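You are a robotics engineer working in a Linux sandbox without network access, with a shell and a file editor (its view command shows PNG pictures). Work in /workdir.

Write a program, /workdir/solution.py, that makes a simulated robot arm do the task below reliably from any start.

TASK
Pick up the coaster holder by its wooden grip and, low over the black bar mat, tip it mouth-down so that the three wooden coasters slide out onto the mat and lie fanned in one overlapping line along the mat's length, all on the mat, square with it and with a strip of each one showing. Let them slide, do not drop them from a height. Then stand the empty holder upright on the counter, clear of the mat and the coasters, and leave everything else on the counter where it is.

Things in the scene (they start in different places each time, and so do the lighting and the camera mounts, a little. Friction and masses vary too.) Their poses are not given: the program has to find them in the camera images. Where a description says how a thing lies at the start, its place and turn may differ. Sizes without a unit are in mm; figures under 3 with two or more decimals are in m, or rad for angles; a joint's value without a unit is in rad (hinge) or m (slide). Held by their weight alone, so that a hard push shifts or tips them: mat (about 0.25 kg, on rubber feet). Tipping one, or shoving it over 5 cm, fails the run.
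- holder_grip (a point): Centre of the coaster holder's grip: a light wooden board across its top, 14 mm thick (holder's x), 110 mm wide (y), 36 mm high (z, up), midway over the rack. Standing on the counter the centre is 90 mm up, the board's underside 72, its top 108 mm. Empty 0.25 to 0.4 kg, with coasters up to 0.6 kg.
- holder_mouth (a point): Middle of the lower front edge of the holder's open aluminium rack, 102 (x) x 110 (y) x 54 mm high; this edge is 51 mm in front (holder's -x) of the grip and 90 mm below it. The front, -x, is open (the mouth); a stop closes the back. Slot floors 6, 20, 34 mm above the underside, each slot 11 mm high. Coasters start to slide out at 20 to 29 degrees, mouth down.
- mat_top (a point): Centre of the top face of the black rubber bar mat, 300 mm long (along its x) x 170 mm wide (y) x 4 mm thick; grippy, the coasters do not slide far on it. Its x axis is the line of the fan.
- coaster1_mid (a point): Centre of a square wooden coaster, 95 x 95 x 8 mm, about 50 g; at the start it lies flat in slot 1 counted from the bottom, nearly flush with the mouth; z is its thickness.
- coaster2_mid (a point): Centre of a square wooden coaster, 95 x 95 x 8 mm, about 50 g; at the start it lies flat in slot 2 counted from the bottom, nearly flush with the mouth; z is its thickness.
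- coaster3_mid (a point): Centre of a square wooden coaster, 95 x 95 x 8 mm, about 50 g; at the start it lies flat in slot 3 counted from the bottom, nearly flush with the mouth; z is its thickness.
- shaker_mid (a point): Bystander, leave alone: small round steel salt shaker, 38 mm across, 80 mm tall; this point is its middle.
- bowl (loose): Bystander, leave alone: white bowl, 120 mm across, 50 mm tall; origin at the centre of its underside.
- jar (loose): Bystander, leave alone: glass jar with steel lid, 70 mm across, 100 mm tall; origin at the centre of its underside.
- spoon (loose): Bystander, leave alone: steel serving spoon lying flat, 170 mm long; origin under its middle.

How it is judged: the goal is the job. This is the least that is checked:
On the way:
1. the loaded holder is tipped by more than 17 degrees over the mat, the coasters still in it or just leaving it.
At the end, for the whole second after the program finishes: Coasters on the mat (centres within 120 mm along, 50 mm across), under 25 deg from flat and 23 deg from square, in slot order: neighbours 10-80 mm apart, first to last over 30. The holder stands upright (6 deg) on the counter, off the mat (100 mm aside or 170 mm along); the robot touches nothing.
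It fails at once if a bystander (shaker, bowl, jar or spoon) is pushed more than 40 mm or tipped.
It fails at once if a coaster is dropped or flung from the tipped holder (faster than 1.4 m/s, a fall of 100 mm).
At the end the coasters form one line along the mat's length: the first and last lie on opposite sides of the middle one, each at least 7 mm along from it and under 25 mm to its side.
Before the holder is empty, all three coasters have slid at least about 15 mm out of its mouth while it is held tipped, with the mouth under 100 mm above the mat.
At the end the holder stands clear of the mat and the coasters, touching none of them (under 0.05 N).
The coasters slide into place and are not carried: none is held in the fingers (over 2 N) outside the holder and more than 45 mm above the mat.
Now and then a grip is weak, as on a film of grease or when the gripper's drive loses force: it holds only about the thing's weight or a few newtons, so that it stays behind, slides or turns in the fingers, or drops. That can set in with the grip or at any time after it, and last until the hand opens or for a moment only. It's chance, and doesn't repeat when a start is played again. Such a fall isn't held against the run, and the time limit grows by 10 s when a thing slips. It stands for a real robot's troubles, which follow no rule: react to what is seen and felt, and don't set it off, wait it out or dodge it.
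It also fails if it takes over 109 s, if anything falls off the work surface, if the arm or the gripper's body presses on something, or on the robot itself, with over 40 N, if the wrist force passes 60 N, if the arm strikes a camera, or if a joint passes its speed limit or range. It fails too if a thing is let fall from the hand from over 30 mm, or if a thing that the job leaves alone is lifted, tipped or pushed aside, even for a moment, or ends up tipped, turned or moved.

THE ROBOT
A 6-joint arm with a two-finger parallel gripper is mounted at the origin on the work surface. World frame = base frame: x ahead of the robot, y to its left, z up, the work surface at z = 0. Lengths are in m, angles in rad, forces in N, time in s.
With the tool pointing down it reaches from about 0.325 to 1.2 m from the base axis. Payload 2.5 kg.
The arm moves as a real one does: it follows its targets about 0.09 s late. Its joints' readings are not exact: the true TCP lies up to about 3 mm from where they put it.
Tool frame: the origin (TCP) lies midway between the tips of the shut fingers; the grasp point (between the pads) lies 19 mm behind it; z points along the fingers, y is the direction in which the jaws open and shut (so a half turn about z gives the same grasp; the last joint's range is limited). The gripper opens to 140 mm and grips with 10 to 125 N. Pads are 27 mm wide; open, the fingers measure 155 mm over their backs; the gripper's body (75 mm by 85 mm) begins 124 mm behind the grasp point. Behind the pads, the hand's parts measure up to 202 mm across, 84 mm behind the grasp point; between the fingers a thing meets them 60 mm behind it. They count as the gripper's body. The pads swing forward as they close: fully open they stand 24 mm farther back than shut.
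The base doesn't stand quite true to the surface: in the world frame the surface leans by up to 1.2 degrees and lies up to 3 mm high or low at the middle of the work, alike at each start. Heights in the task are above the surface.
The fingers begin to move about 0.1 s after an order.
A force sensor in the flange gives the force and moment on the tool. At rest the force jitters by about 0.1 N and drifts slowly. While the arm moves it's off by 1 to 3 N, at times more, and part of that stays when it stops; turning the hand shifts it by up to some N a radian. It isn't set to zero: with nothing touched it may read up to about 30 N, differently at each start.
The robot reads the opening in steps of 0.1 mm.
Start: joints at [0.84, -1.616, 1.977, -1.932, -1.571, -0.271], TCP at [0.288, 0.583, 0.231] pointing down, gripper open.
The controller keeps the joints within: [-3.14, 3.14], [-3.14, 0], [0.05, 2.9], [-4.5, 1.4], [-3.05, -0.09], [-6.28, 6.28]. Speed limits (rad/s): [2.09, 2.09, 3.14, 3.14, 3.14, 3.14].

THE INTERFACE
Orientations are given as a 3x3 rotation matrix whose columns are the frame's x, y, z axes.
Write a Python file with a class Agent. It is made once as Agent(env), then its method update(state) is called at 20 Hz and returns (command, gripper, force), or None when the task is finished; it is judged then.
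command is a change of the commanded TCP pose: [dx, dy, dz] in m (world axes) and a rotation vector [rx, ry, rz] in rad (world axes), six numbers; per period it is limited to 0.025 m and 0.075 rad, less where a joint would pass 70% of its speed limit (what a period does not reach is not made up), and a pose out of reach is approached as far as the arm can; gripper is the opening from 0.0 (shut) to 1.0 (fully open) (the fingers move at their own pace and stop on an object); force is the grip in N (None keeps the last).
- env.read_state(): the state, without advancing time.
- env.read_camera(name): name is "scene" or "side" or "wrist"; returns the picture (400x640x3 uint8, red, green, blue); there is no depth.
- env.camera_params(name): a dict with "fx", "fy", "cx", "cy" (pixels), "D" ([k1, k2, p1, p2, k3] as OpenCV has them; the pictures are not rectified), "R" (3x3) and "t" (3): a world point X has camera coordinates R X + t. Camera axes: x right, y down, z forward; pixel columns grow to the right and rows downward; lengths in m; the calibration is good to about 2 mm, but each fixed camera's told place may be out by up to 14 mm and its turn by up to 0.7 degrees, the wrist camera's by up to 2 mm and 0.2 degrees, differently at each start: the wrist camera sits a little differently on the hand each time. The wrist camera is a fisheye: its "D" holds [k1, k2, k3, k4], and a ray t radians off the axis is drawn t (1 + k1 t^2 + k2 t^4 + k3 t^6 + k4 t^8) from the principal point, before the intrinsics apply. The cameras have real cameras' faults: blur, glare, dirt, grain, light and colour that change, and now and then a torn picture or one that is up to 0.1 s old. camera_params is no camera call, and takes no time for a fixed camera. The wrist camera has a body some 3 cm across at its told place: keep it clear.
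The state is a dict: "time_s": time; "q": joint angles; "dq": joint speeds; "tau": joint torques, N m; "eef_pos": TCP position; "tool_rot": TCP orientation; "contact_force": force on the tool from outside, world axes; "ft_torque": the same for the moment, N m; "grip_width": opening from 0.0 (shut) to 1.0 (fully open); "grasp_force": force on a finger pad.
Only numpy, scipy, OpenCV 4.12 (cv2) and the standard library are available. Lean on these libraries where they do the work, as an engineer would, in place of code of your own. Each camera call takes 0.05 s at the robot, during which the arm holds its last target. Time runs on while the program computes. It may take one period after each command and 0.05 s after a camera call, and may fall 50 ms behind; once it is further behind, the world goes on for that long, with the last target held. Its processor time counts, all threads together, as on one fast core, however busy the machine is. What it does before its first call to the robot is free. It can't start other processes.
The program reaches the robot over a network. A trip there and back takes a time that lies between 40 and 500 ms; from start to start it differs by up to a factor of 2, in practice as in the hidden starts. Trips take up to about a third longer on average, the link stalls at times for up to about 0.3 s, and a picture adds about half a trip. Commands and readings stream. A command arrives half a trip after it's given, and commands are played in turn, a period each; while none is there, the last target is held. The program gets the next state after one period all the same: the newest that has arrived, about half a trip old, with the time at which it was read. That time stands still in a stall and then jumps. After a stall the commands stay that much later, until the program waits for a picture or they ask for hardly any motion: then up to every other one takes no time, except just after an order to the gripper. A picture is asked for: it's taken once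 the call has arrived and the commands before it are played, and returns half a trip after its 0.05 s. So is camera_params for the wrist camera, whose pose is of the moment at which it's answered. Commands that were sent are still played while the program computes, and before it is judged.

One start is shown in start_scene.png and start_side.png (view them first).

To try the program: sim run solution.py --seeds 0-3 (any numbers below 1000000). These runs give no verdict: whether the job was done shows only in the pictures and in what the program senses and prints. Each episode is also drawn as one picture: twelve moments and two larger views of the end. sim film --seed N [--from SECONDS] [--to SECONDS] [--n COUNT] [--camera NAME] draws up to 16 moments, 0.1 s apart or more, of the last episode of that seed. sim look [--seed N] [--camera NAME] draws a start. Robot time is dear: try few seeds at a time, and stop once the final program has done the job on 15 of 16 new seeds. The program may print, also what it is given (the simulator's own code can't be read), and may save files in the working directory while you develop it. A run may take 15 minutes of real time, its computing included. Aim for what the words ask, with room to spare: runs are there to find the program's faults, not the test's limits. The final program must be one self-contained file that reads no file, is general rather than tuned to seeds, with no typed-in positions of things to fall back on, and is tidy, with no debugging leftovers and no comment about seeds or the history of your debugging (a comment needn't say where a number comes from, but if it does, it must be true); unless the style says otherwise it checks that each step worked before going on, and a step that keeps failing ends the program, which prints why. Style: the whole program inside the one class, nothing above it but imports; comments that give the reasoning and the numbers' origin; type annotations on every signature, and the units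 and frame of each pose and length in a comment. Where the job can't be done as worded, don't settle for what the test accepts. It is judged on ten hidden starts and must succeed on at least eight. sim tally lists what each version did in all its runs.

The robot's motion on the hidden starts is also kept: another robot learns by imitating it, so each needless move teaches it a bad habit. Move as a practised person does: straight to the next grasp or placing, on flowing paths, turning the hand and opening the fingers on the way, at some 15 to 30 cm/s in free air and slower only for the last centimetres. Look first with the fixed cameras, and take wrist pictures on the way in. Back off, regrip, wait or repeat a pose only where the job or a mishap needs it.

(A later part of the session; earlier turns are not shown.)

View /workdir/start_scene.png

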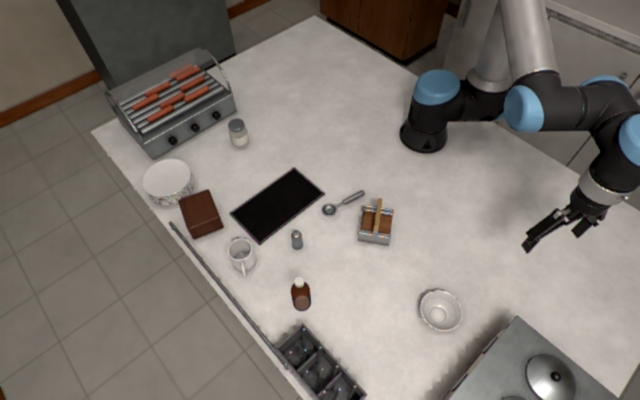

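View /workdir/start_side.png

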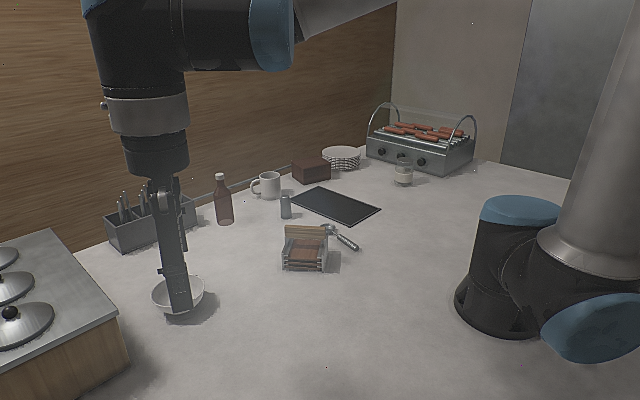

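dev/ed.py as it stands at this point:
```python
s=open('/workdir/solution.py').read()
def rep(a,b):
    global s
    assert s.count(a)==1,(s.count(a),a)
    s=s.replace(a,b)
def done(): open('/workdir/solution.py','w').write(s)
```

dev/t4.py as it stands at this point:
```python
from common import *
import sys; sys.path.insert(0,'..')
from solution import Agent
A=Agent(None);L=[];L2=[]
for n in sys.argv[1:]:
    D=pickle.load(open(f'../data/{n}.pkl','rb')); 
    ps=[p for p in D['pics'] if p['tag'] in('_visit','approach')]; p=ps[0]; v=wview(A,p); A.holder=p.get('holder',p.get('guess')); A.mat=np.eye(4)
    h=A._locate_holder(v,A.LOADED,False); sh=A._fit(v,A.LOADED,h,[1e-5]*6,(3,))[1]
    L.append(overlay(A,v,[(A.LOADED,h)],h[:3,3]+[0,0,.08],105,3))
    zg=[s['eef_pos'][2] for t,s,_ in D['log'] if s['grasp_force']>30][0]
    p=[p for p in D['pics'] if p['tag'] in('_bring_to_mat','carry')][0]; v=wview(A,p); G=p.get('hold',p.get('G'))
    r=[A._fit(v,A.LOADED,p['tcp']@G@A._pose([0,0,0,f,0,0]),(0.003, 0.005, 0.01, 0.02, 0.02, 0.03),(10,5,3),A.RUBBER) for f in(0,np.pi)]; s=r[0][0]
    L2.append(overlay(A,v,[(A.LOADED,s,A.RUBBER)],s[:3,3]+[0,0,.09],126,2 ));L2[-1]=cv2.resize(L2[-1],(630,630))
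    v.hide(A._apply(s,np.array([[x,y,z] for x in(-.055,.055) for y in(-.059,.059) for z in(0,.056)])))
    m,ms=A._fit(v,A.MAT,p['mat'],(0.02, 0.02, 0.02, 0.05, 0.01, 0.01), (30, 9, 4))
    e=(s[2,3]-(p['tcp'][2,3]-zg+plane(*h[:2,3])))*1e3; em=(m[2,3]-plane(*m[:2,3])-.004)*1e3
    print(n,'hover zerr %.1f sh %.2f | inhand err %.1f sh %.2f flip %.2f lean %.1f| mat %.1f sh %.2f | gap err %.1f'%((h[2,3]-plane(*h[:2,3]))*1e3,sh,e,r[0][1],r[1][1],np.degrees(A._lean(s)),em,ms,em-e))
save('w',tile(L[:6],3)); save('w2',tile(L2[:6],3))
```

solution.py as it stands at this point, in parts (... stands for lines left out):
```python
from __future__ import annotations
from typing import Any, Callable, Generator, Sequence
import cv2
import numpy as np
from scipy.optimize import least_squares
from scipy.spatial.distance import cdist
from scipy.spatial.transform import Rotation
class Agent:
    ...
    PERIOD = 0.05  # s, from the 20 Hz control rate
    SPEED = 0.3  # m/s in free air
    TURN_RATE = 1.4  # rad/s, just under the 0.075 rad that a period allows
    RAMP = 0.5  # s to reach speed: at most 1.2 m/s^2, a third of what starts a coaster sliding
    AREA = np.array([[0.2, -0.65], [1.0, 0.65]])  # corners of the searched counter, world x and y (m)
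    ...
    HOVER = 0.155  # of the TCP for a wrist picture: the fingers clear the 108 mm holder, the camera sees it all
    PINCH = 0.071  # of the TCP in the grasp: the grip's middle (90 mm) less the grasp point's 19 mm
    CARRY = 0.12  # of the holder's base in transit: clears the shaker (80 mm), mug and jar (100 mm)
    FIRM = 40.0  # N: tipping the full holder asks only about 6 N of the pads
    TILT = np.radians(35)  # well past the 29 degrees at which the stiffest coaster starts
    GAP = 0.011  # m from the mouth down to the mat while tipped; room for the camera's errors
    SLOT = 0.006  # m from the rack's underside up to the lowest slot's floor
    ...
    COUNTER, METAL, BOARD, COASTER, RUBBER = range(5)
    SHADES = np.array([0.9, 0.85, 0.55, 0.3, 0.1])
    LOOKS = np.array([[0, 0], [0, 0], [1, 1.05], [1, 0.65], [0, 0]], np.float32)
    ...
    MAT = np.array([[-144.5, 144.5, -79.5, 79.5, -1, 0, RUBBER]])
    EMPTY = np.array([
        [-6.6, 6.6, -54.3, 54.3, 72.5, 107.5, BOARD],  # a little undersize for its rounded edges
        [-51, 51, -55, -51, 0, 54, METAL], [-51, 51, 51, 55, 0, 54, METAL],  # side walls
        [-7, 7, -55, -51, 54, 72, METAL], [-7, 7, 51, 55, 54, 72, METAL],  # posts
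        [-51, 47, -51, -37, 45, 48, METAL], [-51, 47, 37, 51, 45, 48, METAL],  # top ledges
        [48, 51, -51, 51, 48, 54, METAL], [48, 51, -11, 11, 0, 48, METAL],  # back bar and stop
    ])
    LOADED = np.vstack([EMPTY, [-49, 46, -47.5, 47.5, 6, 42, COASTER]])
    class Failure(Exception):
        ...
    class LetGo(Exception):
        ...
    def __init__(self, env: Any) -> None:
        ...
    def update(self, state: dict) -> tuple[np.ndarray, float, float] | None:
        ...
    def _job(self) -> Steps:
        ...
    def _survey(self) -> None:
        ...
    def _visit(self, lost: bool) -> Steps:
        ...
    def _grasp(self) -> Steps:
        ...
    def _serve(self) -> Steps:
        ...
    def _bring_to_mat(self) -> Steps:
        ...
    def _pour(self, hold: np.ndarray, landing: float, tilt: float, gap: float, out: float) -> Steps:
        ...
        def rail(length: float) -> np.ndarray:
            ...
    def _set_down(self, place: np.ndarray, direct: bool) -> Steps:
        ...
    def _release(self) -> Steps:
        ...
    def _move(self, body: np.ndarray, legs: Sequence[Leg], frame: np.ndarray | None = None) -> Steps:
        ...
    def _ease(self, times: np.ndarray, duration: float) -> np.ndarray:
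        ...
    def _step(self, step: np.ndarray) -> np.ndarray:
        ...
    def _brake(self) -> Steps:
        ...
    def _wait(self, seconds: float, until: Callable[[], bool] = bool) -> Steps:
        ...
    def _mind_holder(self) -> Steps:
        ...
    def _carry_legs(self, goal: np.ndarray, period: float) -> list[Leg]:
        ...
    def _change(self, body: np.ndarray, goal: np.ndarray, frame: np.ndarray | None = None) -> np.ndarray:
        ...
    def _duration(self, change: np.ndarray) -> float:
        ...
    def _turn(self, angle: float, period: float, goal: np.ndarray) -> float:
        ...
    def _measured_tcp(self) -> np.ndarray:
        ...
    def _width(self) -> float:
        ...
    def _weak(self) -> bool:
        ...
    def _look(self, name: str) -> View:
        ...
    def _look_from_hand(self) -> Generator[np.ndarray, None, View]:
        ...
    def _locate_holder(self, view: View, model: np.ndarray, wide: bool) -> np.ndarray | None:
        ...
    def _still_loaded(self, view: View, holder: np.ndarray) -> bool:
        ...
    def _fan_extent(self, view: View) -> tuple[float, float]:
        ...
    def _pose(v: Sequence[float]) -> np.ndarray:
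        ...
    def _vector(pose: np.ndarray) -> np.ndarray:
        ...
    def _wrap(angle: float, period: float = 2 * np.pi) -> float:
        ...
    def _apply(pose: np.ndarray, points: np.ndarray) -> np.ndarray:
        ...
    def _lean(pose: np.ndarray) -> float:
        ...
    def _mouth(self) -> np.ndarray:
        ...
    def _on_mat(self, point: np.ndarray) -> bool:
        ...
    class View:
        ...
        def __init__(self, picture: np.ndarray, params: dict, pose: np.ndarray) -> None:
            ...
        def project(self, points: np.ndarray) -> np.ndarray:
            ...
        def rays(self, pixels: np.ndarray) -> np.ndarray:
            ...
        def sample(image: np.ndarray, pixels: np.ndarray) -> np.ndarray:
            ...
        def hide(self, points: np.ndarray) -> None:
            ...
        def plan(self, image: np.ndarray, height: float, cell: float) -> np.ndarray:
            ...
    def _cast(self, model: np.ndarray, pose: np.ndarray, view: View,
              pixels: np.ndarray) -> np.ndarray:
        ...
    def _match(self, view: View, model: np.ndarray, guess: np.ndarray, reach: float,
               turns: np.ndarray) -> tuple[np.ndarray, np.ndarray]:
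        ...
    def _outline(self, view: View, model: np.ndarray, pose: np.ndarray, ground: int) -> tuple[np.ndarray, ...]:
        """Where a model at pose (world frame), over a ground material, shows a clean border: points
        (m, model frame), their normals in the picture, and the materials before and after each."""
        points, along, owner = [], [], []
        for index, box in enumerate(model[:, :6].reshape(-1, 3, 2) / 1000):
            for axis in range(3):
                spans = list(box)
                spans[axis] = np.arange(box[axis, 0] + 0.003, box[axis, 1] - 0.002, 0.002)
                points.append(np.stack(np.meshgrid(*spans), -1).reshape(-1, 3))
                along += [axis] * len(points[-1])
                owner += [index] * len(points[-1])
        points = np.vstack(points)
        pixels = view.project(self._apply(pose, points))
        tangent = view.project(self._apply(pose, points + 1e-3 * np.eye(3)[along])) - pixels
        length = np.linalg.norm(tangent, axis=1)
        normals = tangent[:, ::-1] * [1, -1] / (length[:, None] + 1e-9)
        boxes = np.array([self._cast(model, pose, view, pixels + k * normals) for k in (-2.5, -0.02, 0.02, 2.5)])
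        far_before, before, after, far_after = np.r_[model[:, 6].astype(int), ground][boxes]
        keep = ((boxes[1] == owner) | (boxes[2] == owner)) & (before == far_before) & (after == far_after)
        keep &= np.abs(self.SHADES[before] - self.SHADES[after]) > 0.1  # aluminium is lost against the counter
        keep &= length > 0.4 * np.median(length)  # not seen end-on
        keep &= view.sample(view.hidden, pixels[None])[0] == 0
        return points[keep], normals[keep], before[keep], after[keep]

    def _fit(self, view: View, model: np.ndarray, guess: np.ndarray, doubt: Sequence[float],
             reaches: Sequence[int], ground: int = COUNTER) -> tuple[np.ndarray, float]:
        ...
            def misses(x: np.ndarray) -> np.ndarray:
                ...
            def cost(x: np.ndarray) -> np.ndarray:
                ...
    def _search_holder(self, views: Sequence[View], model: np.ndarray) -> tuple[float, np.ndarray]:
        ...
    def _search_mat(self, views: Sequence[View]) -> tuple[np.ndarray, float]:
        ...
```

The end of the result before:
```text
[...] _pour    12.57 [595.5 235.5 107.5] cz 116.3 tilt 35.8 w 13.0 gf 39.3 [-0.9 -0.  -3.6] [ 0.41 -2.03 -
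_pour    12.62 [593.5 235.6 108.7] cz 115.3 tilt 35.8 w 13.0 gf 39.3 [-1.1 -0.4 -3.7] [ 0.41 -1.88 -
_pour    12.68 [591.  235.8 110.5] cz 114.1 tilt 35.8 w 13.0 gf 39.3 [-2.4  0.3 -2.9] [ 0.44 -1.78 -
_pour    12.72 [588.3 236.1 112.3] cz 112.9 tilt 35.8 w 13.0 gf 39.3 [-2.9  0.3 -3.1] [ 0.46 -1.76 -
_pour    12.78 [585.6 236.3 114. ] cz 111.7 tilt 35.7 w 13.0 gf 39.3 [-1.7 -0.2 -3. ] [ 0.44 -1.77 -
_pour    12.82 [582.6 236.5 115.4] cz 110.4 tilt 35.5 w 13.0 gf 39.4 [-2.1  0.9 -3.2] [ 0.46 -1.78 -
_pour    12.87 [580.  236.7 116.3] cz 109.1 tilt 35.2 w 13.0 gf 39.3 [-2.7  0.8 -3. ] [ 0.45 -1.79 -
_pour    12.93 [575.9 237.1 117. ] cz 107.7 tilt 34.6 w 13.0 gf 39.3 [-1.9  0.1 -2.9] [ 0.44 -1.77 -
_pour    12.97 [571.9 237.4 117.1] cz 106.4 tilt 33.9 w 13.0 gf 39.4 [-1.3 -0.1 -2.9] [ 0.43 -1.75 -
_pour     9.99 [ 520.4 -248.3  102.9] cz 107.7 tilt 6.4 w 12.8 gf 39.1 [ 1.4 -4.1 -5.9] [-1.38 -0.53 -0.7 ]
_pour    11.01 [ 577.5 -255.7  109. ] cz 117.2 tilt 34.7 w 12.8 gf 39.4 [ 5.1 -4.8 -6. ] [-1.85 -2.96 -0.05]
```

```bash
cd /workdir; sim film --seed 6 --from 11.2 --to 12.7 --n 16 --camera wrist; sim film --seed 5 --from 10.2 --to 11.7 --n 16 --camera wrist; sim film --seed 6 --from 11.3 --to 11.8 --n 6 --camera side
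```

```text
picture: /workdir/pics/part_1_6.png
picture: /workdir/pics/part_2_5.png
picture: /workdir/pics/part_3_6.png
```

View /workdir/pics/part_1_6.png

View /workdir/pics/part_2_5.png

View /workdir/pics/part_3_6.png

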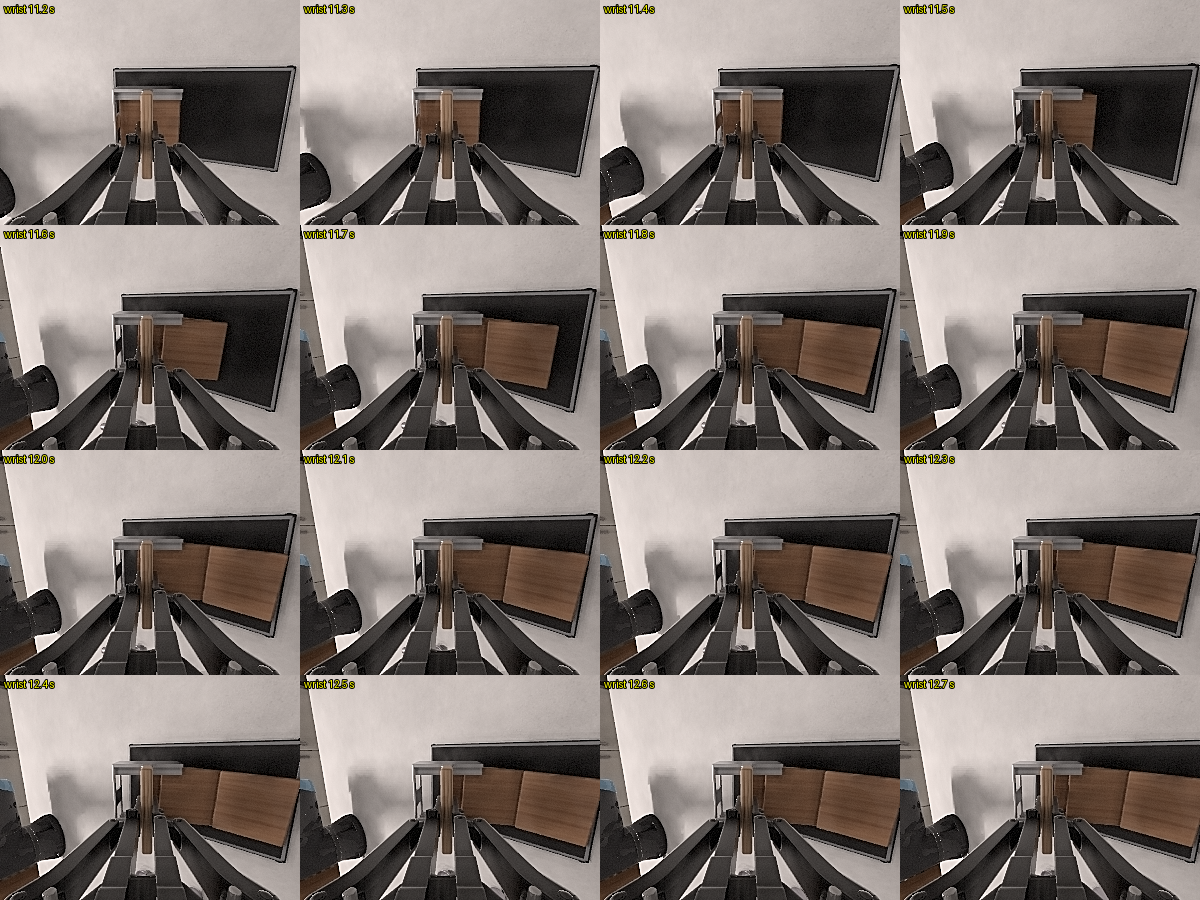

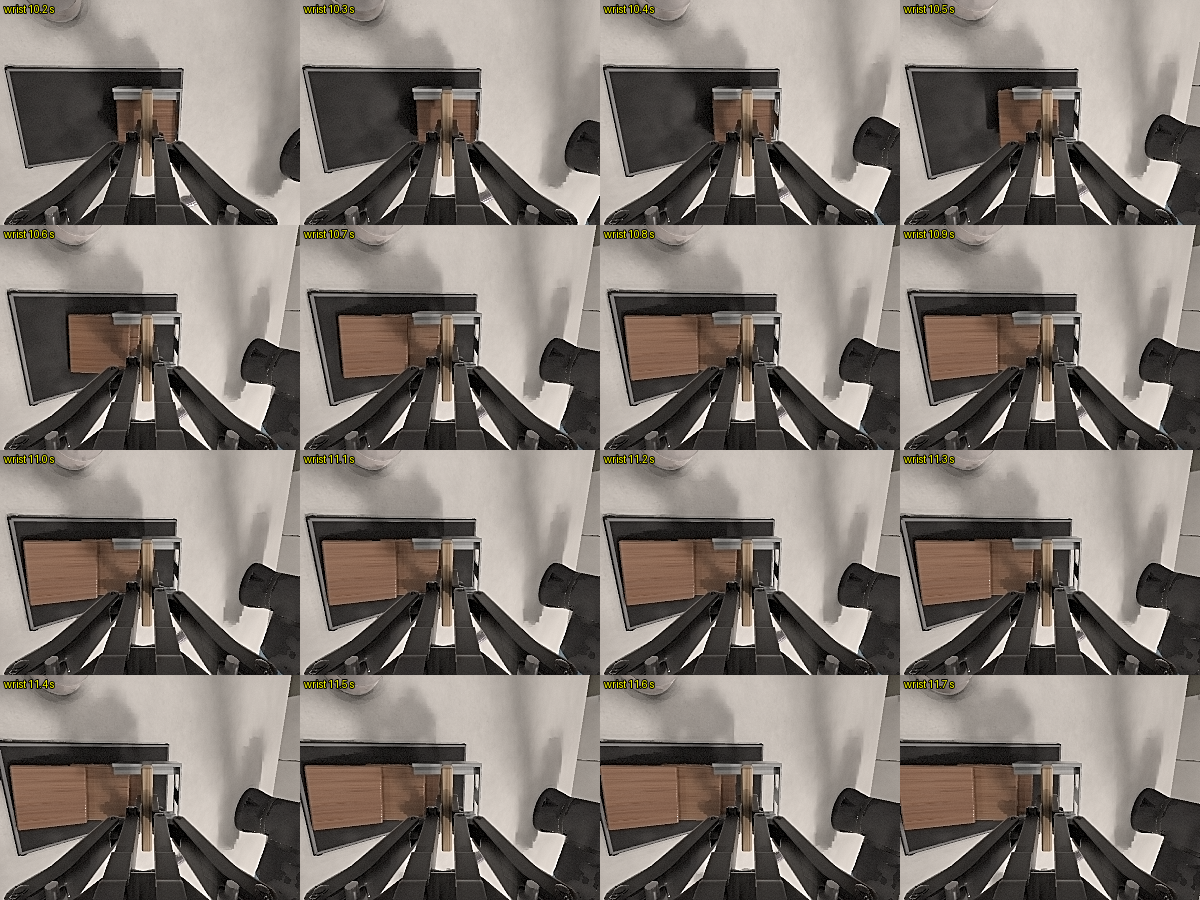

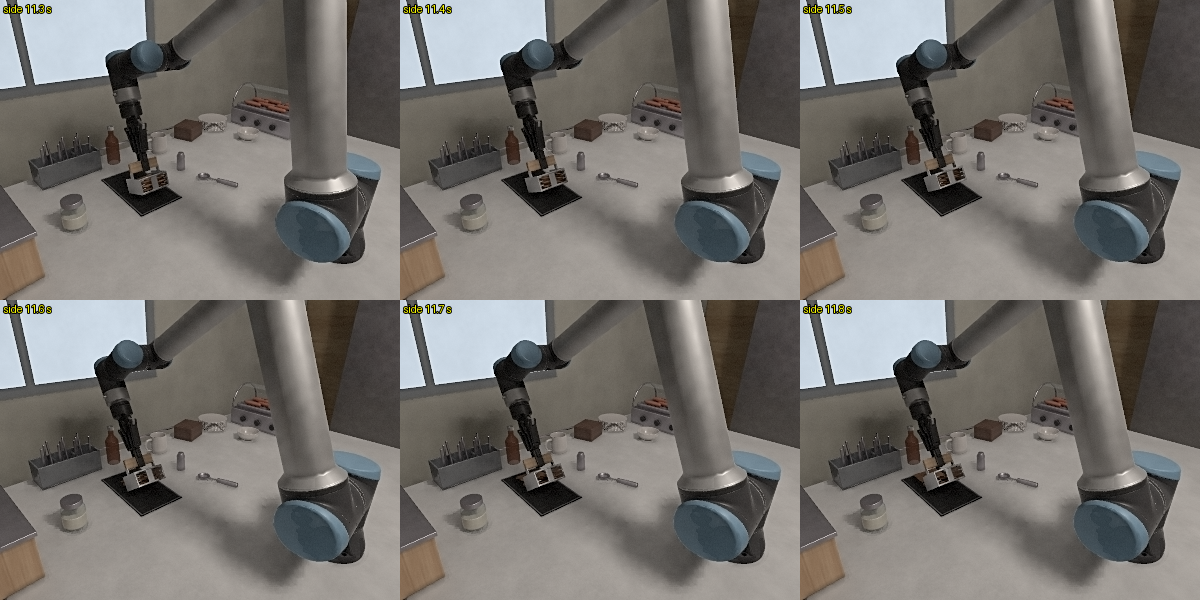

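```bash
cd /workdir/dev; which gcc cc clang tcc g++ rustc go; cat > sim2d.py <<'E'
import numpy as np
# planar model: x forward, z up, pitch th (nose down +). batch over cases. velocity-level soft contacts (PGS).
def ease(t,st,d,R=.5):
    c=np.linspace(0,d,201);r=np.minimum(c,d-c)/min(R,d/2);w=np.cumsum(np.sin(np.pi/2*np.minimum(r,1))**2);return np.interp(t-st,c,w/w[-1])
dt=.002
def rail(s,p,L=0): return np.array([L-s*np.cos(p)-.006*np.sin(p),s*np.sin(p)-.006*np.cos(p),p])
def path(legs,o,T,stall=None):
    t=np.arange(0,T,dt)
    if stall is not None: t=np.where(t<stall,t,np.maximum(stall,t-.3))
    P=o+sum(np.outer(ease(t,*l[:2],*l[3:]),l[2]) for l in legs)
    from scipy.signal import lfilter
    a=dt/.045
    for _ in range(2): P=lfilter([a],[1,a-1],P-o,axis=0)+o
    return P
def simulate(P,mu,mum,muc,tc=.01):
    # P: T x B x 3 mouth pose
    T,B,_=P.shape; m=.05; I=m*(.095**2+.008**2)/12; hl,hh=.0475,.004; fl=np.array([.006,.02,.034])
    def ax(th): c,s=np.cos(th),np.sin(th); return c-1j*s, s+1j*c
    f,n=ax(P[0,:,2]); o=P[0,:,0]+1j*P[0,:,1]
    c=o+f*(-.0495)+n*(fl[:,None]+hh); th=np.tile(P[0,:,2],(3,1)); v=np.zeros((3,B),complex); w=np.zeros((3,B))
    dot=lambda a,b:a.real*b.real+a.imag*b.imag
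    lam={}; vmax=np.zeros(B); fmax=np.zeros(B); inside=np.ones((3,B),bool)
    for k in range(1,T):
        f,n=ax(P[k,:,2]); o=P[k,:,0]+1j*P[k,:,1]; d=(P[k]-P[k-1])/dt; vo=d[:,0]+1j*d[:,1]; wo=d[:,2]
        F,N=ax(th); v=v-9.81j*dt; C=[]
        fb=c+F*hl-N*hh; rb=c-F*hl-N*hh; rt=rb+N*2*hh; ft=fb+N*2*hh
        inside&=dot(rb-o,f)<0.0003
        al=slice(0,3); lip=o+n*fl[:,None]; cl=lip+n*.011; nn=np.broadcast_to(n,(3,B))
        out=dot(fb-o,f)>0
        C.append(('fb',al,None,np.where(out,lip,fb),np.where(out,N,nn),np.where(out,dot(fb-lip,N),dot(fb-lip,n)),inside,mu))
        C.append(('rb',al,None,rb,nn,dot(rb-lip,n),inside,mu))
        C.append(('rt',al,None,rt,-nn,dot(cl-rt,n),inside&(dot(rt-o,f)<0),mu))
        C.append(('cl',al,None,cl,-N,dot(cl-rt,N),inside&out&(dot(rt-o,f)<0),mu))
        up=np.full((3,B),1j); tr=np.ones((3,B),bool)
        C.append(('m1',al,0,fb,up,fb.imag,tr,mum)); C.append(('m2',al,0,rb,up,rb.imag,tr,mum))
        for a,b in((1,0),(2,1)):
            A_,B_=slice(a,a+1),slice(b,b+1)
            for nm,p in(('r',rb[A_]),('f',fb[A_])):
                g=dot(p-c[B_],N[B_])-hh; C.append((nm+str(a),A_,B_,p,N[B_],g,(abs(dot(p-c[B_],F[B_]))<hl)&(g>-.004),muc))
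            p=ft[B_]; g=-dot(p-c[A_],N[A_])-hh; C.append(('t'+str(a),A_,B_,p,N[A_],g,(abs(dot(p-c[A_],F[A_]))<hl)&(g>-.004),muc))
        S=[]
        for nm,a,b,p,nr,g,ok,u in C:
            ok=ok&(g<.002)
            if not ok.any(): lam.pop(nm,None); continue
            ra=-1j*(p-c[a]); t=-1j*nr; two=isinstance(b,slice)
            rb_=-1j*(p-c[b]) if two else 0*ra
            an,at,bn,bt=dot(ra,nr),dot(ra,t),dot(rb_,nr),dot(rb_,t)
            kn=(1+two)/m+(an**2+bn**2)/I; kt=(1+two)/m+(at**2+bt**2)/I
            ve=vo-1j*wo*(p-o) if b is None else 0*p
            tgt=np.where(g>0,-g/dt,-g/(2*tc)); soft=(tc/dt)*.05 if tc>.005 else .02
            ln,lt=lam.get(nm,(0*g,0*g)); ln=ln*ok;lt=lt*ok
            J=ln*nr+lt*t; v[a]+=J/m; w[a]+=(ln*an+lt*at)/I
            if two: v[b]-=J/m; w[b]-=(ln*bn+lt*bt)/I
            S.append([nm,a,b,two,nr,t,an,at,bn,bt,kn,kt,dot(ve,nr)+tgt,dot(ve,t),ok,u,ln,lt,soft])
        for it in range(4):
            for q in S:
                nm,a,b,two,nr,t,an,at,bn,bt,kn,kt,en,et,ok,u,ln,lt,soft=q
                vr=v[a]-v[b] if two else v[a]
                vn=dot(vr,nr)+w[a]*an-(w[b]*bn if two else 0)-en; vt=dot(vr,t)+w[a]*at-(w[b]*bt if two else 0)-et
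                l2=np.maximum(ln-(vn+soft*kn*ln)/(kn*(1+soft)),0)*ok; t2=np.clip(lt-.7*vt/kt,-u*l2,u*l2)
                dn,dtt=l2-ln,t2-lt; J=dn*nr+dtt*t; v[a]+=J/m; w[a]+=(dn*an+dtt*at)/I
                if two: v[b]-=J/m; w[b]-=(dn*bn+dtt*bt)/I
                q[16],q[17]=l2,t2
        for q in S: lam[q[0]]=(q[16],q[17])
        if 'm1' in lam: fmax=np.maximum(fmax,lam['m1'][0].sum(0)/dt)
        c=c+v*dt; th=th+w*dt; vmax=np.maximum(vmax,abs(v).max(0))
    return c.real*1e3,np.degrees(th),vmax,fmax,inside
r=np.radians
def quick(H=.011,tilt=35):
    t=r(tilt); s=(H+.006*np.cos(t))/np.sin(t); a,b,c=rail(s,t),rail(.07,t),rail(.118,r(15)); o=np.array([a[0]+.02,.06,0]); g=np.array([.02,0,0]); p=np.array([0,0,t])
    return [(0,.9,a-o-p-g),(.3,1.1,p),(.65,.75,g),(1.55,1.1,b-a),(2.2,1.2,c-b)],o
def slow(H=.009,tilt=33,rate=8,gl=.02,t0=18):
    t=r(tilt); s=(H+.006*np.cos(t))/np.sin(t); a,b,c=rail(s,t),rail(.07,t),rail(.118,r(15)); o=np.array([a[0]+.02,.06,0]); g=np.array([gl,0,0]); p=np.array([0,0,t]); p0=np.array([0,0,r(t0)])
    D=(tilt-t0)/rate+.5; e=.6+D
    return [(0,1.,a-o-p-g),(0,1.,p0),(.6,D,p-p0),(.6,D,g),(e-.1,1.1,b-a),(e+.55,1.2,c-b)],o
def study(S,T,mums=(.6,1.),dHs=(-.004,0,.004),phis=(19,22,25,29),stalls=(None,),tc=.01):
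    cs=[(k,mm,dh,st,ph) for k in S for mm in mums for dh in dHs for st in stalls for ph in phis]
    P=np.stack([path(*S[k],T,st)+[0,dh,0] for k,mm,dh,st,ph in cs],1)
    mu=np.tan(r(np.array([c[4] for c in cs]))); x,th,vm,fm,ins=simulate(P,mu,np.array([c[1] for c in cs]),np.maximum(mu,.4),tc)
    n=len(phis)
    for i in range(0,len(cs),n):
        print('%-14s mat %.1f dH %+.0f st %s |'%(cs[i][0],cs[i][1],cs[i][2]*1e3,cs[i][3]),' | '.join('x1 %4.0f d %3.0f %3.0f v %.2f F %4.1f%s'%(x[0,j],x[1,j]-x[0,j],x[2,j]-x[1,j],vm[j],fm[j],'!' if ins[:,j].any() else ' ') for j in range(i,i+n)))
if __name__=='__main__':
    study({'quick':quick(),'slow8':slow(),'slow5':slow(rate=5),'slow14':slow(rate=14)},6.5)
E
time python3 sim2d.py
```

```text
quick          mat 0.6 dH -4 st None | x1  -46 d  30  43 v 0.60 F  3.0  | x1  -46 d  29  29 v 0.57 F  3.5  | x1  -48 d  30  23 v 0.51 F  3.8  | x1  -50 d  27  22 v 0.43 F  3.7 
quick          mat 0.6 dH +0 st None | x1  -38 d  28  47 v 0.63 F  3.3  | x1  -38 d  26  37 v 0.59 F  3.6  | x1  -40 d  25  27 v 0.54 F  3.6  | x1  -43 d  26  19 v 0.47 F  3.7 
quick          mat 0.6 dH +4 st None | x1  -30 d  24  50 v 0.66 F  3.6  | x1  -31 d  22  40 v 0.62 F  4.3  | x1  -32 d  21  30 v 0.57 F  4.3  | x1  -36 d  22  21 v 0.50 F  3.7 
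quick          mat 1.0 dH -4 st None | x1  -53 d  26  23 v 0.61 F  5.0  | x1  -53 d  25  22 v 0.57 F  4.6  | x1  -53 d  25  21 v 0.51 F  4.5  | x1  -53 d  24  19 v 0.42 F  4.5 
quick          mat 1.0 dH +0 st None | x1  -47 d  26  22 v 0.65 F  6.5  | x1  -47 d  25  22 v 0.60 F  6.8  | x1  -47 d  24  18 v 0.54 F  6.7  | x1  -47 d  24  16 v 0.46 F  4.8 
quick          mat 1.0 dH +4 st None | x1  -40 d  24  23 v 0.69 F  6.3  | x1  -41 d  24  23 v 0.64 F  7.1  | x1  -41 d  23  21 v 0.58 F  7.6  | x1  -41 d  23  16 v 0.50 F  6.4 
slow8          mat 0.6 dH -4 st None | x1  -53 d  33  32 v 0.44 F  2.5  | x1  -53 d  31  28 v 0.43 F  2.5  | x1  -53 d  30  22 v 0.43 F  3.2  | x1  -53 d  28  22 v 0.43 F  3.2 
slow8          mat 0.6 dH +0 st None | x1  -44 d  27  27 v 0.47 F  2.4  | x1  -45 d  28  28 v 0.47 F  2.5  | x1  -46 d  28  25 v 0.47 F  2.4  | x1  -45 d  26  16 v 0.47 F  4.4 
slow8          mat 0.6 dH +4 st None | x1  -33 d  24  23 v 0.51 F  2.4  | x1  -36 d  24  22 v 0.50 F  2.8  | x1  -37 d  23  23 v 0.50 F  2.8  | x1  -38 d  24  20 v 0.49 F  2.9 
slow8          mat 1.0 dH -4 st None | x1  -54 d  29  20 v 0.43 F  2.7  | x1  -54 d  28  20 v 0.43 F  3.1  | x1  -54 d  26  17 v 0.41 F  4.0  | x1  -54 d  25  19 v 0.42 F  3.7 
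slow8          mat 1.0 dH +0 st None | x1  -47 d  27  22 v 0.46 F  2.7  | x1  -47 d  27  21 v 0.46 F  3.0  | x1  -47 d  26  18 v 0.47 F  4.0  | x1  -47 d  25  15 v 0.46 F  4.9 
slow8          mat 1.0 dH +4 st None | x1  -38 d  22  23 v 0.50 F  3.8  | x1  -40 d  24  23 v 0.49 F  3.2  | x1  -41 d  24  20 v 0.49 F  3.0  | x1  -41 d  24  16 v 0.50 F  3.7 
slow5          mat 0.6 dH -4 st None | x1  -53 d  31  27 v 0.43 F  2.3  | x1  -53 d  30  27 v 0.43 F  2.3  | x1  -53 d  29  24 v 0.42 F  2.3  | x1  -53 d  27  22 v 0.42 F  3.2 
slow5          mat 0.6 dH +0 st None | x1  -45 d  29  24 v 0.47 F  2.7  | x1  -46 d  28  26 v 0.47 F  2.3  | x1  -47 d  28  25 v 0.46 F  2.6  | x1  -46 d  27  18 v 0.47 F  3.6 
slow5          mat 0.6 dH +4 st None | x1  -34 d  26  23 v 0.51 F  2.5  | x1  -37 d  24  22 v 0.50 F  3.2  | x1  -38 d  24  22 v 0.50 F  2.9  | x1  -39 d  24  19 v 0.49 F  2.6 
slow5          mat 1.0 dH -4 st None | x1  -54 d  29  21 v 0.42 F  2.3  | x1  -54 d  28  20 v 0.42 F  2.4  | x1  -54 d  26  17 v 0.42 F  3.1  | x1  -54 d  25  18 v 0.42 F  3.8 
slow5          mat 1.0 dH +0 st None | x1  -47 d  26  22 v 0.47 F  3.2  | x1  -47 d  26  21 v 0.47 F  2.3  | x1  -47 d  26  18 v 0.47 F  2.3  | x1  -47 d  25  15 v 0.45 F  3.5 
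slow5          mat 1.0 dH +4 st None | x1  -38 d  22  22 v 0.49 F  2.6  | x1  -40 d  23  23 v 0.51 F  3.5  | x1  -41 d  24  20 v 0.49 F  3.4  | x1  -41 d  24  16 v 0.50 F  2.7 
slow14         mat 0.6 dH -4 st None | x1  -53 d  35  35 v 0.45 F  2.7  | x1  -53 d  34  31 v 0.43 F  2.5  | x1  -53 d  31  24 v 0.43 F  3.6  | x1  -52 d  27  22 v 0.42 F  3.6 
slow14         mat 0.6 dH +0 st None | x1  -42 d  27  35 v 0.48 F  3.0  | x1  -44 d  28  31 v 0.47 F  2.9  | x1  -44 d  28  26 v 0.47 F  2.9  | x1  -45 d  26  19 v 0.47 F  3.9 
slow14         mat 0.6 dH +4 st None | x1  -32 d  22  37 v 0.51 F  2.9  | x1  -34 d  22  30 v 0.52 F  3.0  | x1  -36 d  23  26 v 0.51 F  3.1  | x1  -38 d  23  21 v 0.49 F  2.4 
slow14         mat 1.0 dH -4 st None | x1  -54 d  29  21 v 0.46 F  4.2  | x1  -54 d  27  20 v 0.43 F  4.0  | x1  -54 d  26  20 v 0.41 F  4.3  | x1  -54 d  25  19 v 0.42 F  4.2 
slow14         mat 1.0 dH +0 st None | x1  -47 d  29  22 v 0.47 F  3.8  | x1  -47 d  27  21 v 0.47 F  6.0  | x1  -47 d  26  18 v 0.47 F  5.0  | x1  -47 d  25  15 v 0.46 F  4.6 
slow14         mat 1.0 dH +4 st None | x1  -39 d  23  23 v 0.50 F  4.3  | x1  -40 d  24  23 v 0.50 F  4.3  | x1  -41 d  25  19 v 0.50 F  5.1  | x1  -41 d  24  16 v 0.50 F  3.9 
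which: no gcc in (/usr/local/sbin:/usr/local/bin:/usr/sbin:/usr/bin:/sbin:/bin)
which: no cc in (/usr/local/sbin:/usr/local/bin:/usr/sbin:/usr/bin:/sbin:/bin)
which: no clang in (/usr/local/sbin:/usr/local/bin:/usr/sbin:/usr/bin:/sbin:/bin)
which: no tcc in (/usr/local/sbin:/usr/local/bin:/usr/sbin:/usr/bin:/sbin:/bin)
which: no g++ in (/usr/local/sbin:/usr/local/bin:/usr/sbin:/usr/bin:/sbin:/bin)
which: no rustc in (/usr/local/sbin:/usr/local/bin:/usr/sbin:/usr/bin:/sbin:/bin)
which: no go in (/usr/local/sbin:/usr/local/bin:/usr/sbin:/usr/bin:/sbin:/bin)

real	0m5.974s
user	0m6.330s
sys	0m0.098s
```

```bash
cd /workdir/dev; python3 - <<'E'
from sim2d import *
for tc in (.01,.02):
  print('tc',tc)
  study({'quick':quick(),'slow8':slow(),'slow5':slow(rate=5),'slow5 t31':slow(rate=5,tilt=31.5),'slow8 g10':slow(gl=.01)},6.5,mums=(.4,.5),dHs=(-.003,.003),tc=tc)
E
```

```text
tc 0.01
quick          mat 0.4 dH -3 st None | x1  -43 d  30 103 v 0.60 F  3.1  | x1  -43 d  29  87 v 0.55 F  2.8  | x1  -43 d  29  62 v 0.50 F  3.1  | x1  -43 d  28  34 v 0.46 F  2.5 
quick          mat 0.4 dH +3 st None | x1  -31 d  44  80 v 0.64 F  3.0  | x1  -31 d  37  74 v 0.60 F  3.6  | x1  -31 d  31  58 v 0.55 F  3.0  | x1  -32 d  23  40 v 0.52 F  2.7 
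quick          mat 0.5 dH -3 st None | x1  -43 d  30  70 v 0.60 F  3.4  | x1  -43 d  30  53 v 0.56 F  3.0  | x1  -43 d  28  38 v 0.51 F  2.8  | x1  -46 d  28  23 v 0.44 F  3.3 
quick          mat 0.5 dH +3 st None | x1  -31 d  32  66 v 0.65 F  3.6  | x1  -32 d  28  56 v 0.61 F  3.7  | x1  -32 d  24  44 v 0.55 F  3.4  | x1  -35 d  22  29 v 0.52 F  2.8 
slow8          mat 0.4 dH -3 st None | x1  -43 d  30  48 v 0.45 F  2.7  | x1  -43 d  33  44 v 0.46 F  2.5  | x1  -43 d  32  35 v 0.45 F  2.6  | x1  -48 d  29  27 v 0.44 F  2.4 
slow8          mat 0.4 dH +3 st None | x1  -28 d  25  42 v 0.52 F  3.9  | x1  -29 d  30  42 v 0.53 F  3.1  | x1  -31 d  24  38 v 0.51 F  2.8  | x1  -36 d  24  30 v 0.50 F  2.8 
slow8          mat 0.5 dH -3 st None | x1  -49 d  31  41 v 0.45 F  2.5  | x1  -43 d  32  36 v 0.45 F  2.5  | x1  -45 d  30  28 v 0.45 F  2.5  | x1  -50 d  28  22 v 0.43 F  3.5 
slow8          mat 0.5 dH +3 st None | x1  -31 d  23  34 v 0.51 F  2.5  | x1  -31 d  25  33 v 0.52 F  2.7  | x1  -33 d  23  30 v 0.51 F  2.5  | x1  -38 d  24  24 v 0.49 F  2.8 
slow5          mat 0.4 dH -3 st None | x1  -43 d  27  38 v 0.46 F  2.4  | x1  -43 d  33  42 v 0.46 F  2.5  | x1  -44 d  31  33 v 0.46 F  2.5  | x1  -48 d  29  25 v 0.44 F  2.7 
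slow5          mat 0.4 dH +3 st None | x1  -28 d  25  35 v 0.52 F  3.9  | x1  -29 d  31  32 v 0.52 F  3.1  | x1  -31 d  26  29 v 0.51 F  2.5  | x1  -36 d  24  28 v 0.50 F  2.5 
slow5          mat 0.5 dH -3 st None | x1  -51 d  33  39 v 0.45 F  2.4  | x1  -43 d  33  36 v 0.45 F  2.6  | x1  -45 d  31  28 v 0.45 F  2.4  | x1  -49 d  28  21 v 0.43 F  2.9 
slow5          mat 0.5 dH +3 st None | x1  -31 d  23  28 v 0.50 F  2.6  | x1  -31 d  28  25 v 0.51 F  2.5  | x1  -32 d  24  23 v 0.50 F  2.7  | x1  -38 d  24  23 v 0.49 F  2.5 
slow5 t31      mat 0.4 dH -3 st None | x1  -43 d  27  37 v 0.45 F  2.4  | x1  -42 d  34  39 v 0.46 F  2.4  | x1  -45 d  32  32 v 0.44 F  2.4  | x1  -50 d  29  26 v 0.43 F  2.5 
slow5 t31      mat 0.4 dH +3 st None | x1  -27 d  23  33 v 0.50 F  3.2  | x1  -29 d  29  32 v 0.51 F  2.6  | x1  -32 d  25  28 v 0.49 F  2.7  | x1  -37 d  24  26 v 0.49 F  2.7 
slow5 t31      mat 0.5 dH -3 st None | x1  -51 d  33  33 v 0.44 F  2.4  | x1  -43 d  33  32 v 0.44 F  2.5  | x1  -46 d  31  27 v 0.44 F  2.4  | x1  -51 d  28  20 v 0.43 F  3.1 
slow5 t31      mat 0.5 dH +3 st None | x1  -35 d  26  29 v 0.50 F  2.5  | x1  -30 d  26  24 v 0.49 F  2.7  | x1  -34 d  24  23 v 0.48 F  2.4  | x1  -39 d  25  21 v 0.47 F  2.5 
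slow8 g10      mat 0.4 dH -3 st None | x1  -42 d  32  49 v 0.46 F  3.4  | x1  -43 d  33  44 v 0.46 F  2.5  | x1  -43 d  32  35 v 0.45 F  2.6  | x1  -48 d  29  27 v 0.43 F  2.5 
slow8 g10      mat 0.4 dH +3 st None | x1  -28 d  30  42 v 0.52 F  3.9  | x1  -29 d  30  42 v 0.53 F  3.1  | x1  -31 d  25  38 v 0.51 F  2.8  | x1  -36 d  24  30 v 0.51 F  2.8 
slow8 g10      mat 0.5 dH -3 st None | x1  -44 d  31  40 v 0.46 F  2.6  | x1  -43 d  32  36 v 0.45 F  2.6  | x1  -45 d  30  28 v 0.45 F  2.4  | x1  -49 d  28  22 v 0.43 F  3.8 
slow8 g10      mat 0.5 dH +3 st None | x1  -30 d  26  34 v 0.51 F  3.1  | x1  -31 d  26  32 v 0.52 F  2.9  | x1  -33 d  24  29 v 0.51 F  2.5  | x1  -38 d  24  24 v 0.49 F  2.7 
tc 0.02
quick          mat 0.4 dH -3 st None | x1  -40 d  33  87 v 0.60 F  2.7  | x1  -40 d  31  71 v 0.56 F  2.7  | x1  -41 d  30  51 v 0.50 F  2.4  | x1  -43 d  29  30 v 0.47 F  2.5 
quick          mat 0.4 dH +3 st None | x1  -27 d  49  60 v 0.64 F  2.7  | x1  -28 d  39  60 v 0.60 F  2.7  | x1  -28 d  31  49 v 0.55 F  2.6  | x1  -30 d  23  35 v 0.53 F  2.3 
quick          mat 0.5 dH -3 st None | x1  -41 d  33  56 v 0.61 F  2.8  | x1  -41 d  31  43 v 0.57 F  3.0  | x1  -42 d  30  31 v 0.51 F  2.7  | x1  -47 d  29  23 v 0.46 F  2.9 
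quick          mat 0.5 dH +3 st None | x1  -28 d  33  54 v 0.65 F  2.7  | x1  -29 d  27  47 v 0.61 F  3.3  | x1  -30 d  24  36 v 0.56 F  3.2  | x1  -35 d  23  25 v 0.51 F  2.7 
slow8          mat 0.4 dH -3 st None | x1  -40 d  27  44 v 0.47 F  2.2  | x1  -40 d  34  38 v 0.47 F  2.2  | x1  -44 d  32  33 v 0.46 F  2.2  | x1  -49 d  30  25 v 0.45 F  2.2 
slow8          mat 0.4 dH +3 st None | x1  -25 d  23  41 v 0.53 F  2.4  | x1  -27 d  26  41 v 0.53 F  2.5  | x1  -30 d  25  35 v 0.52 F  2.3  | x1  -36 d  25  29 v 0.51 F  2.2 
slow8          mat 0.5 dH -3 st None | x1  -50 d  32  50 v 0.46 F  2.3  | x1  -42 d  33  31 v 0.46 F  2.3  | x1  -46 d  31  26 v 0.45 F  2.4  | x1  -50 d  29  23 v 0.44 F  2.5 
slow8          mat 0.5 dH +3 st None | x1  -28 d  22  32 v 0.53 F  2.4  | x1  -28 d  25  30 v 0.53 F  2.3  | x1  -33 d  25  27 v 0.51 F  2.5  | x1  -39 d  25  23 v 0.51 F  2.6 
slow5          mat 0.4 dH -3 st None | x1  -40 d  27  38 v 0.47 F  2.2  | x1  -40 d  34  35 v 0.47 F  2.2  | x1  -44 d  33  30 v 0.45 F  2.2  | x1  -49 d  30  23 v 0.45 F  2.6 
slow5          mat 0.4 dH +3 st None | x1  -23 d  31  34 v 0.53 F  2.4  | x1  -27 d  26  31 v 0.52 F  2.3  | x1  -30 d  25  30 v 0.51 F  2.3  | x1  -37 d  25  26 v 0.50 F  2.2 
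slow5          mat 0.5 dH -3 st None | x1  -50 d  34  45 v 0.45 F  2.4  | x1  -42 d  34  30 v 0.46 F  2.3  | x1  -46 d  32  26 v 0.46 F  2.2  | x1  -50 d  28  22 v 0.45 F  2.7 
slow5          mat 0.5 dH +3 st None | x1  -35 d  28  23 v 0.51 F  2.3  | x1  -28 d  25  26 v 0.51 F  2.2  | x1  -33 d  25  24 v 0.51 F  2.2  | x1  -39 d  25  22 v 0.50 F  2.7 
slow5 t31      mat 0.4 dH -3 st None | x1  -40 d  26  37 v 0.46 F  2.2  | x1  -42 d  34  35 v 0.46 F  2.2  | x1  -46 d  33  30 v 0.45 F  2.1  | x1  -50 d  30  24 v 0.44 F  2.4 
slow5 t31      mat 0.4 dH +3 st None | x1  -23 d  28  33 v 0.52 F  2.3  | x1  -26 d  24  31 v 0.51 F  2.2  | x1  -32 d  25  30 v 0.51 F  2.2  | x1  -38 d  25  26 v 0.50 F  2.1 
slow5 t31      mat 0.5 dH -3 st None | x1  -50 d  34  43 v 0.45 F  2.3  | x1  -43 d  34  30 v 0.45 F  2.2  | x1  -47 d  32  25 v 0.45 F  2.1  | x1  -51 d  29  21 v 0.44 F  2.4 
slow5 t31      mat 0.5 dH +3 st None | x1  -36 d  29  24 v 0.51 F  2.2  | x1  -29 d  24  25 v 0.51 F  2.3  | x1  -34 d  25  24 v 0.49 F  2.2  | x1  -40 d  25  21 v 0.50 F  2.0 
slow8 g10      mat 0.4 dH -3 st None | x1  -39 d  31  44 v 0.47 F  2.4  | x1  -40 d  34  38 v 0.47 F  2.2  | x1  -44 d  32  33 v 0.46 F  2.2  | x1  -49 d  30  25 v 0.45 F  2.3 
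slow8 g10      mat 0.4 dH +3 st None | x1  -24 d  25  42 v 0.53 F  2.6  | x1  -27 d  26  41 v 0.53 F  2.5  | x1  -30 d  25  35 v 0.52 F  2.3  | x1  -36 d  25  29 v 0.51 F  2.3 
slow8 g10      mat 0.5 dH -3 st None | x1  -45 d  35  41 v 0.47 F  2.4  | x1  -42 d  33  31 v 0.46 F  2.3  | x1  -46 d  32  26 v 0.46 F  2.4  | x1  -50 d  29  23 v 0.44 F  2.5 
slow8 g10      mat 0.5 dH +3 st None | x1  -26 d  23  33 v 0.52 F  2.3  | x1  -28 d  25  30 v 0.53 F  2.3  | x1  -33 d  25  27 v 0.51 F  2.6  | x1  -39 d  25  23 v 0.51 F  2.7
```

```bash
cd /workdir/dev; python3 - <<'E'
from sim2d import *
def cand(H=.010,tilt=33,ex=12):
    t=r(tilt); s=(H+.006*np.cos(t))/np.sin(t); a,b,c=rail(s,t),rail(.07,t),rail(.118,r(ex)); o=np.array([-.006,.06,0]); g=np.array([.02,0,0]); p=np.array([0,0,t]); p0=np.array([0,0,r(17)])
    return [(0,1.,a-o-p-g),(0,1.,p0),(.6,3.2,p-p0+g),(3.6,1.1,b-a),(4.25,1.2,c-b)],o
study({'ex12':cand(),'ex15':cand(ex=15)},6.5,mums=(.4,.6),dHs=(-.006,0,.006),stalls=(None,),tc=.015)
study({'ex12':cand()},6.8,mums=(.4,),dHs=(0,),stalls=(1.6,2.2,3.),tc=.015)
E
python3 - <<'E'
from ed import *
rep('''                spans[axis] = np.arange(box[axis, 0] + 0.003, box[axis, 1] - 0.002, 0.002)
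''','''                # A point every 2 mm, and more on short edges: the grip's ends tell the distance best.
                count = max(round(np.ptp(box[axis]) / 0.002), 24 if model[index, 6] == self.BOARD else 0)
                spans[axis] = np.linspace(box[axis, 0] + 0.002, box[axis, 1] - 0.002, count)
''')
rep('''        keep &= np.abs(self.SHADES''','''        keep &= model[owner, 6] != self.COASTER  # they lie loose in their slots
        keep &= np.abs(self.SHADES''')
done()
E
python3 t4.py a6 a8 a0 a5 a1 a2 run3 run4
```

```text
ex12           mat 0.4 dH -6 st None | x1  -48 d  29  43 v 0.40 F  2.4  | x1  -48 d  34  41 v 0.39 F  2.3  | x1  -51 d  34  32 v 0.39 F  2.1  | x1  -55 d  30  25 v 0.38 F  2.2 
ex12           mat 0.4 dH +0 st None | x1  -33 d  25  37 v 0.48 F  2.4  | x1  -35 d  31  36 v 0.48 F  2.4  | x1  -37 d  27  34 v 0.47 F  2.4  | x1  -43 d  27  28 v 0.45 F  2.3 
ex12           mat 0.4 dH +6 st None | x1  -18 d  22  36 v 0.53 F  2.7  | x1  -20 d  26  33 v 0.54 F  2.5  | x1  -23 d  23  28 v 0.52 F  2.5  | x1  -31 d  21  27 v 0.51 F  2.6 
ex12           mat 0.6 dH -6 st None | x1  -56 d  33  29 v 0.37 F  2.2  | x1  -56 d  32  26 v 0.37 F  2.1  | x1  -56 d  29  23 v 0.38 F  3.4  | x1  -56 d  27  23 v 0.37 F  2.5 
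ex12           mat 0.6 dH +0 st None | x1  -43 d  28  22 v 0.45 F  2.2  | x1  -45 d  28  24 v 0.45 F  2.3  | x1  -46 d  28  25 v 0.45 F  2.2  | x1  -46 d  27  18 v 0.44 F  3.4 
ex12           mat 0.6 dH +6 st None | x1  -30 d  23  22 v 0.52 F  2.3  | x1  -31 d  24  21 v 0.52 F  2.4  | x1  -33 d  23  19 v 0.51 F  2.6  | x1  -35 d  22  18 v 0.50 F  2.8 
ex15           mat 0.4 dH -6 st None | x1  -48 d  29  43 v 0.42 F  2.5  | x1  -47 d  33  41 v 0.43 F  2.5  | x1  -50 d  34  32 v 0.42 F  2.2  | x1  -55 d  30  25 v 0.41 F  2.2 
ex15           mat 0.4 dH +0 st None | x1  -33 d  25  37 v 0.49 F  2.4  | x1  -35 d  31  36 v 0.50 F  2.5  | x1  -36 d  27  34 v 0.48 F  2.5  | x1  -42 d  27  28 v 0.48 F  2.3 
ex15           mat 0.4 dH +6 st None | x1  -18 d  22  36 v 0.54 F  2.6  | x1  -20 d  26  33 v 0.54 F  2.6  | x1  -23 d  22  28 v 0.53 F  2.4  | x1  -30 d  21  27 v 0.53 F  2.6 
ex15           mat 0.6 dH -6 st None | x1  -56 d  32  29 v 0.41 F  2.2  | x1  -56 d  31  27 v 0.42 F  2.1  | x1  -56 d  29  23 v 0.40 F  3.4  | x1  -56 d  27  23 v 0.41 F  2.5 
ex15           mat 0.6 dH +0 st None | x1  -43 d  28  22 v 0.47 F  2.4  | x1  -45 d  28  24 v 0.47 F  2.3  | x1  -46 d  27  25 v 0.47 F  2.3  | x1  -46 d  26  19 v 0.47 F  3.4 
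ex15           mat 0.6 dH +6 st None | x1  -29 d  23  22 v 0.53 F  2.5  | x1  -31 d  23  21 v 0.53 F  2.4  | x1  -33 d  23  20 v 0.52 F  2.6  | x1  -35 d  22  18 v 0.51 F  2.8 
ex12           mat 0.4 dH +0 st 1.6 | x1  -32 d  37  31 v 0.49 F  2.5  | x1  -35 d  31  37 v 0.48 F  2.4  | x1  -37 d  27  34 v 0.47 F  2.4  | x1  -43 d  27  28 v 0.45 F  2.3 
ex12           mat 0.4 dH +0 st 2.2 | x1  -33 d  25  37 v 0.48 F  2.4  | x1  -34 d  33  32 v 0.48 F  2.4  | x1  -37 d  27  34 v 0.46 F  2.4  | x1  -43 d  27  28 v 0.45 F  2.3 
ex12           mat 0.4 dH +0 st 3.0 | x1  -33 d  25  37 v 0.48 F  2.4  | x1  -35 d  31  36 v 0.48 F  2.4  | x1  -37 d  27  35 v 0.47 F  2.4  | x1  -44 d  27  25 v 0.45 F  2.2 
a6 hover zerr -4.7 sh 0.58 | inhand err -1.4 sh 0.77 flip 0.70 lean 0.3| mat 1.0 sh 1.00 | gap err 2.4
a8 hover zerr -6.7 sh 0.70 | inhand err 4.8 sh 0.67 flip 0.66 lean 4.4| mat -0.1 sh 1.00 | gap err -4.9
a0 hover zerr -8.3 sh 0.74 | inhand err 3.8 sh 0.61 flip 0.62 lean 1.1| mat -0.3 sh 1.00 | gap err -4.0
a5 hover zerr -1.6 sh 0.83 | inhand err 2.1 sh 0.79 flip 0.68 lean 0.7| mat -1.0 sh 1.00 | gap err -3.1
a1 hover zerr -2.3 sh 0.86 | inhand err 2.5 sh 0.84 flip 0.51 lean 0.7| mat -0.1 sh 1.00 | gap err -2.5
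a2 hover zerr -2.5 sh 0.83 | inhand err 2.0 sh 0.81 flip 0.61 lean 0.7| mat -0.3 sh 1.00 | gap err -2.3
run3 hover zerr -1.1 sh 0.82 | inhand err -1.0 sh 0.92 flip 0.72 lean 1.0| mat 0.6 sh 1.00 | gap err 1.6
run4 hover zerr -3.9 sh 0.73 | inhand err -6.0 sh 0.80 flip 0.71 lean 0.4| mat -1.3 sh 1.00 | gap err 4.6
```

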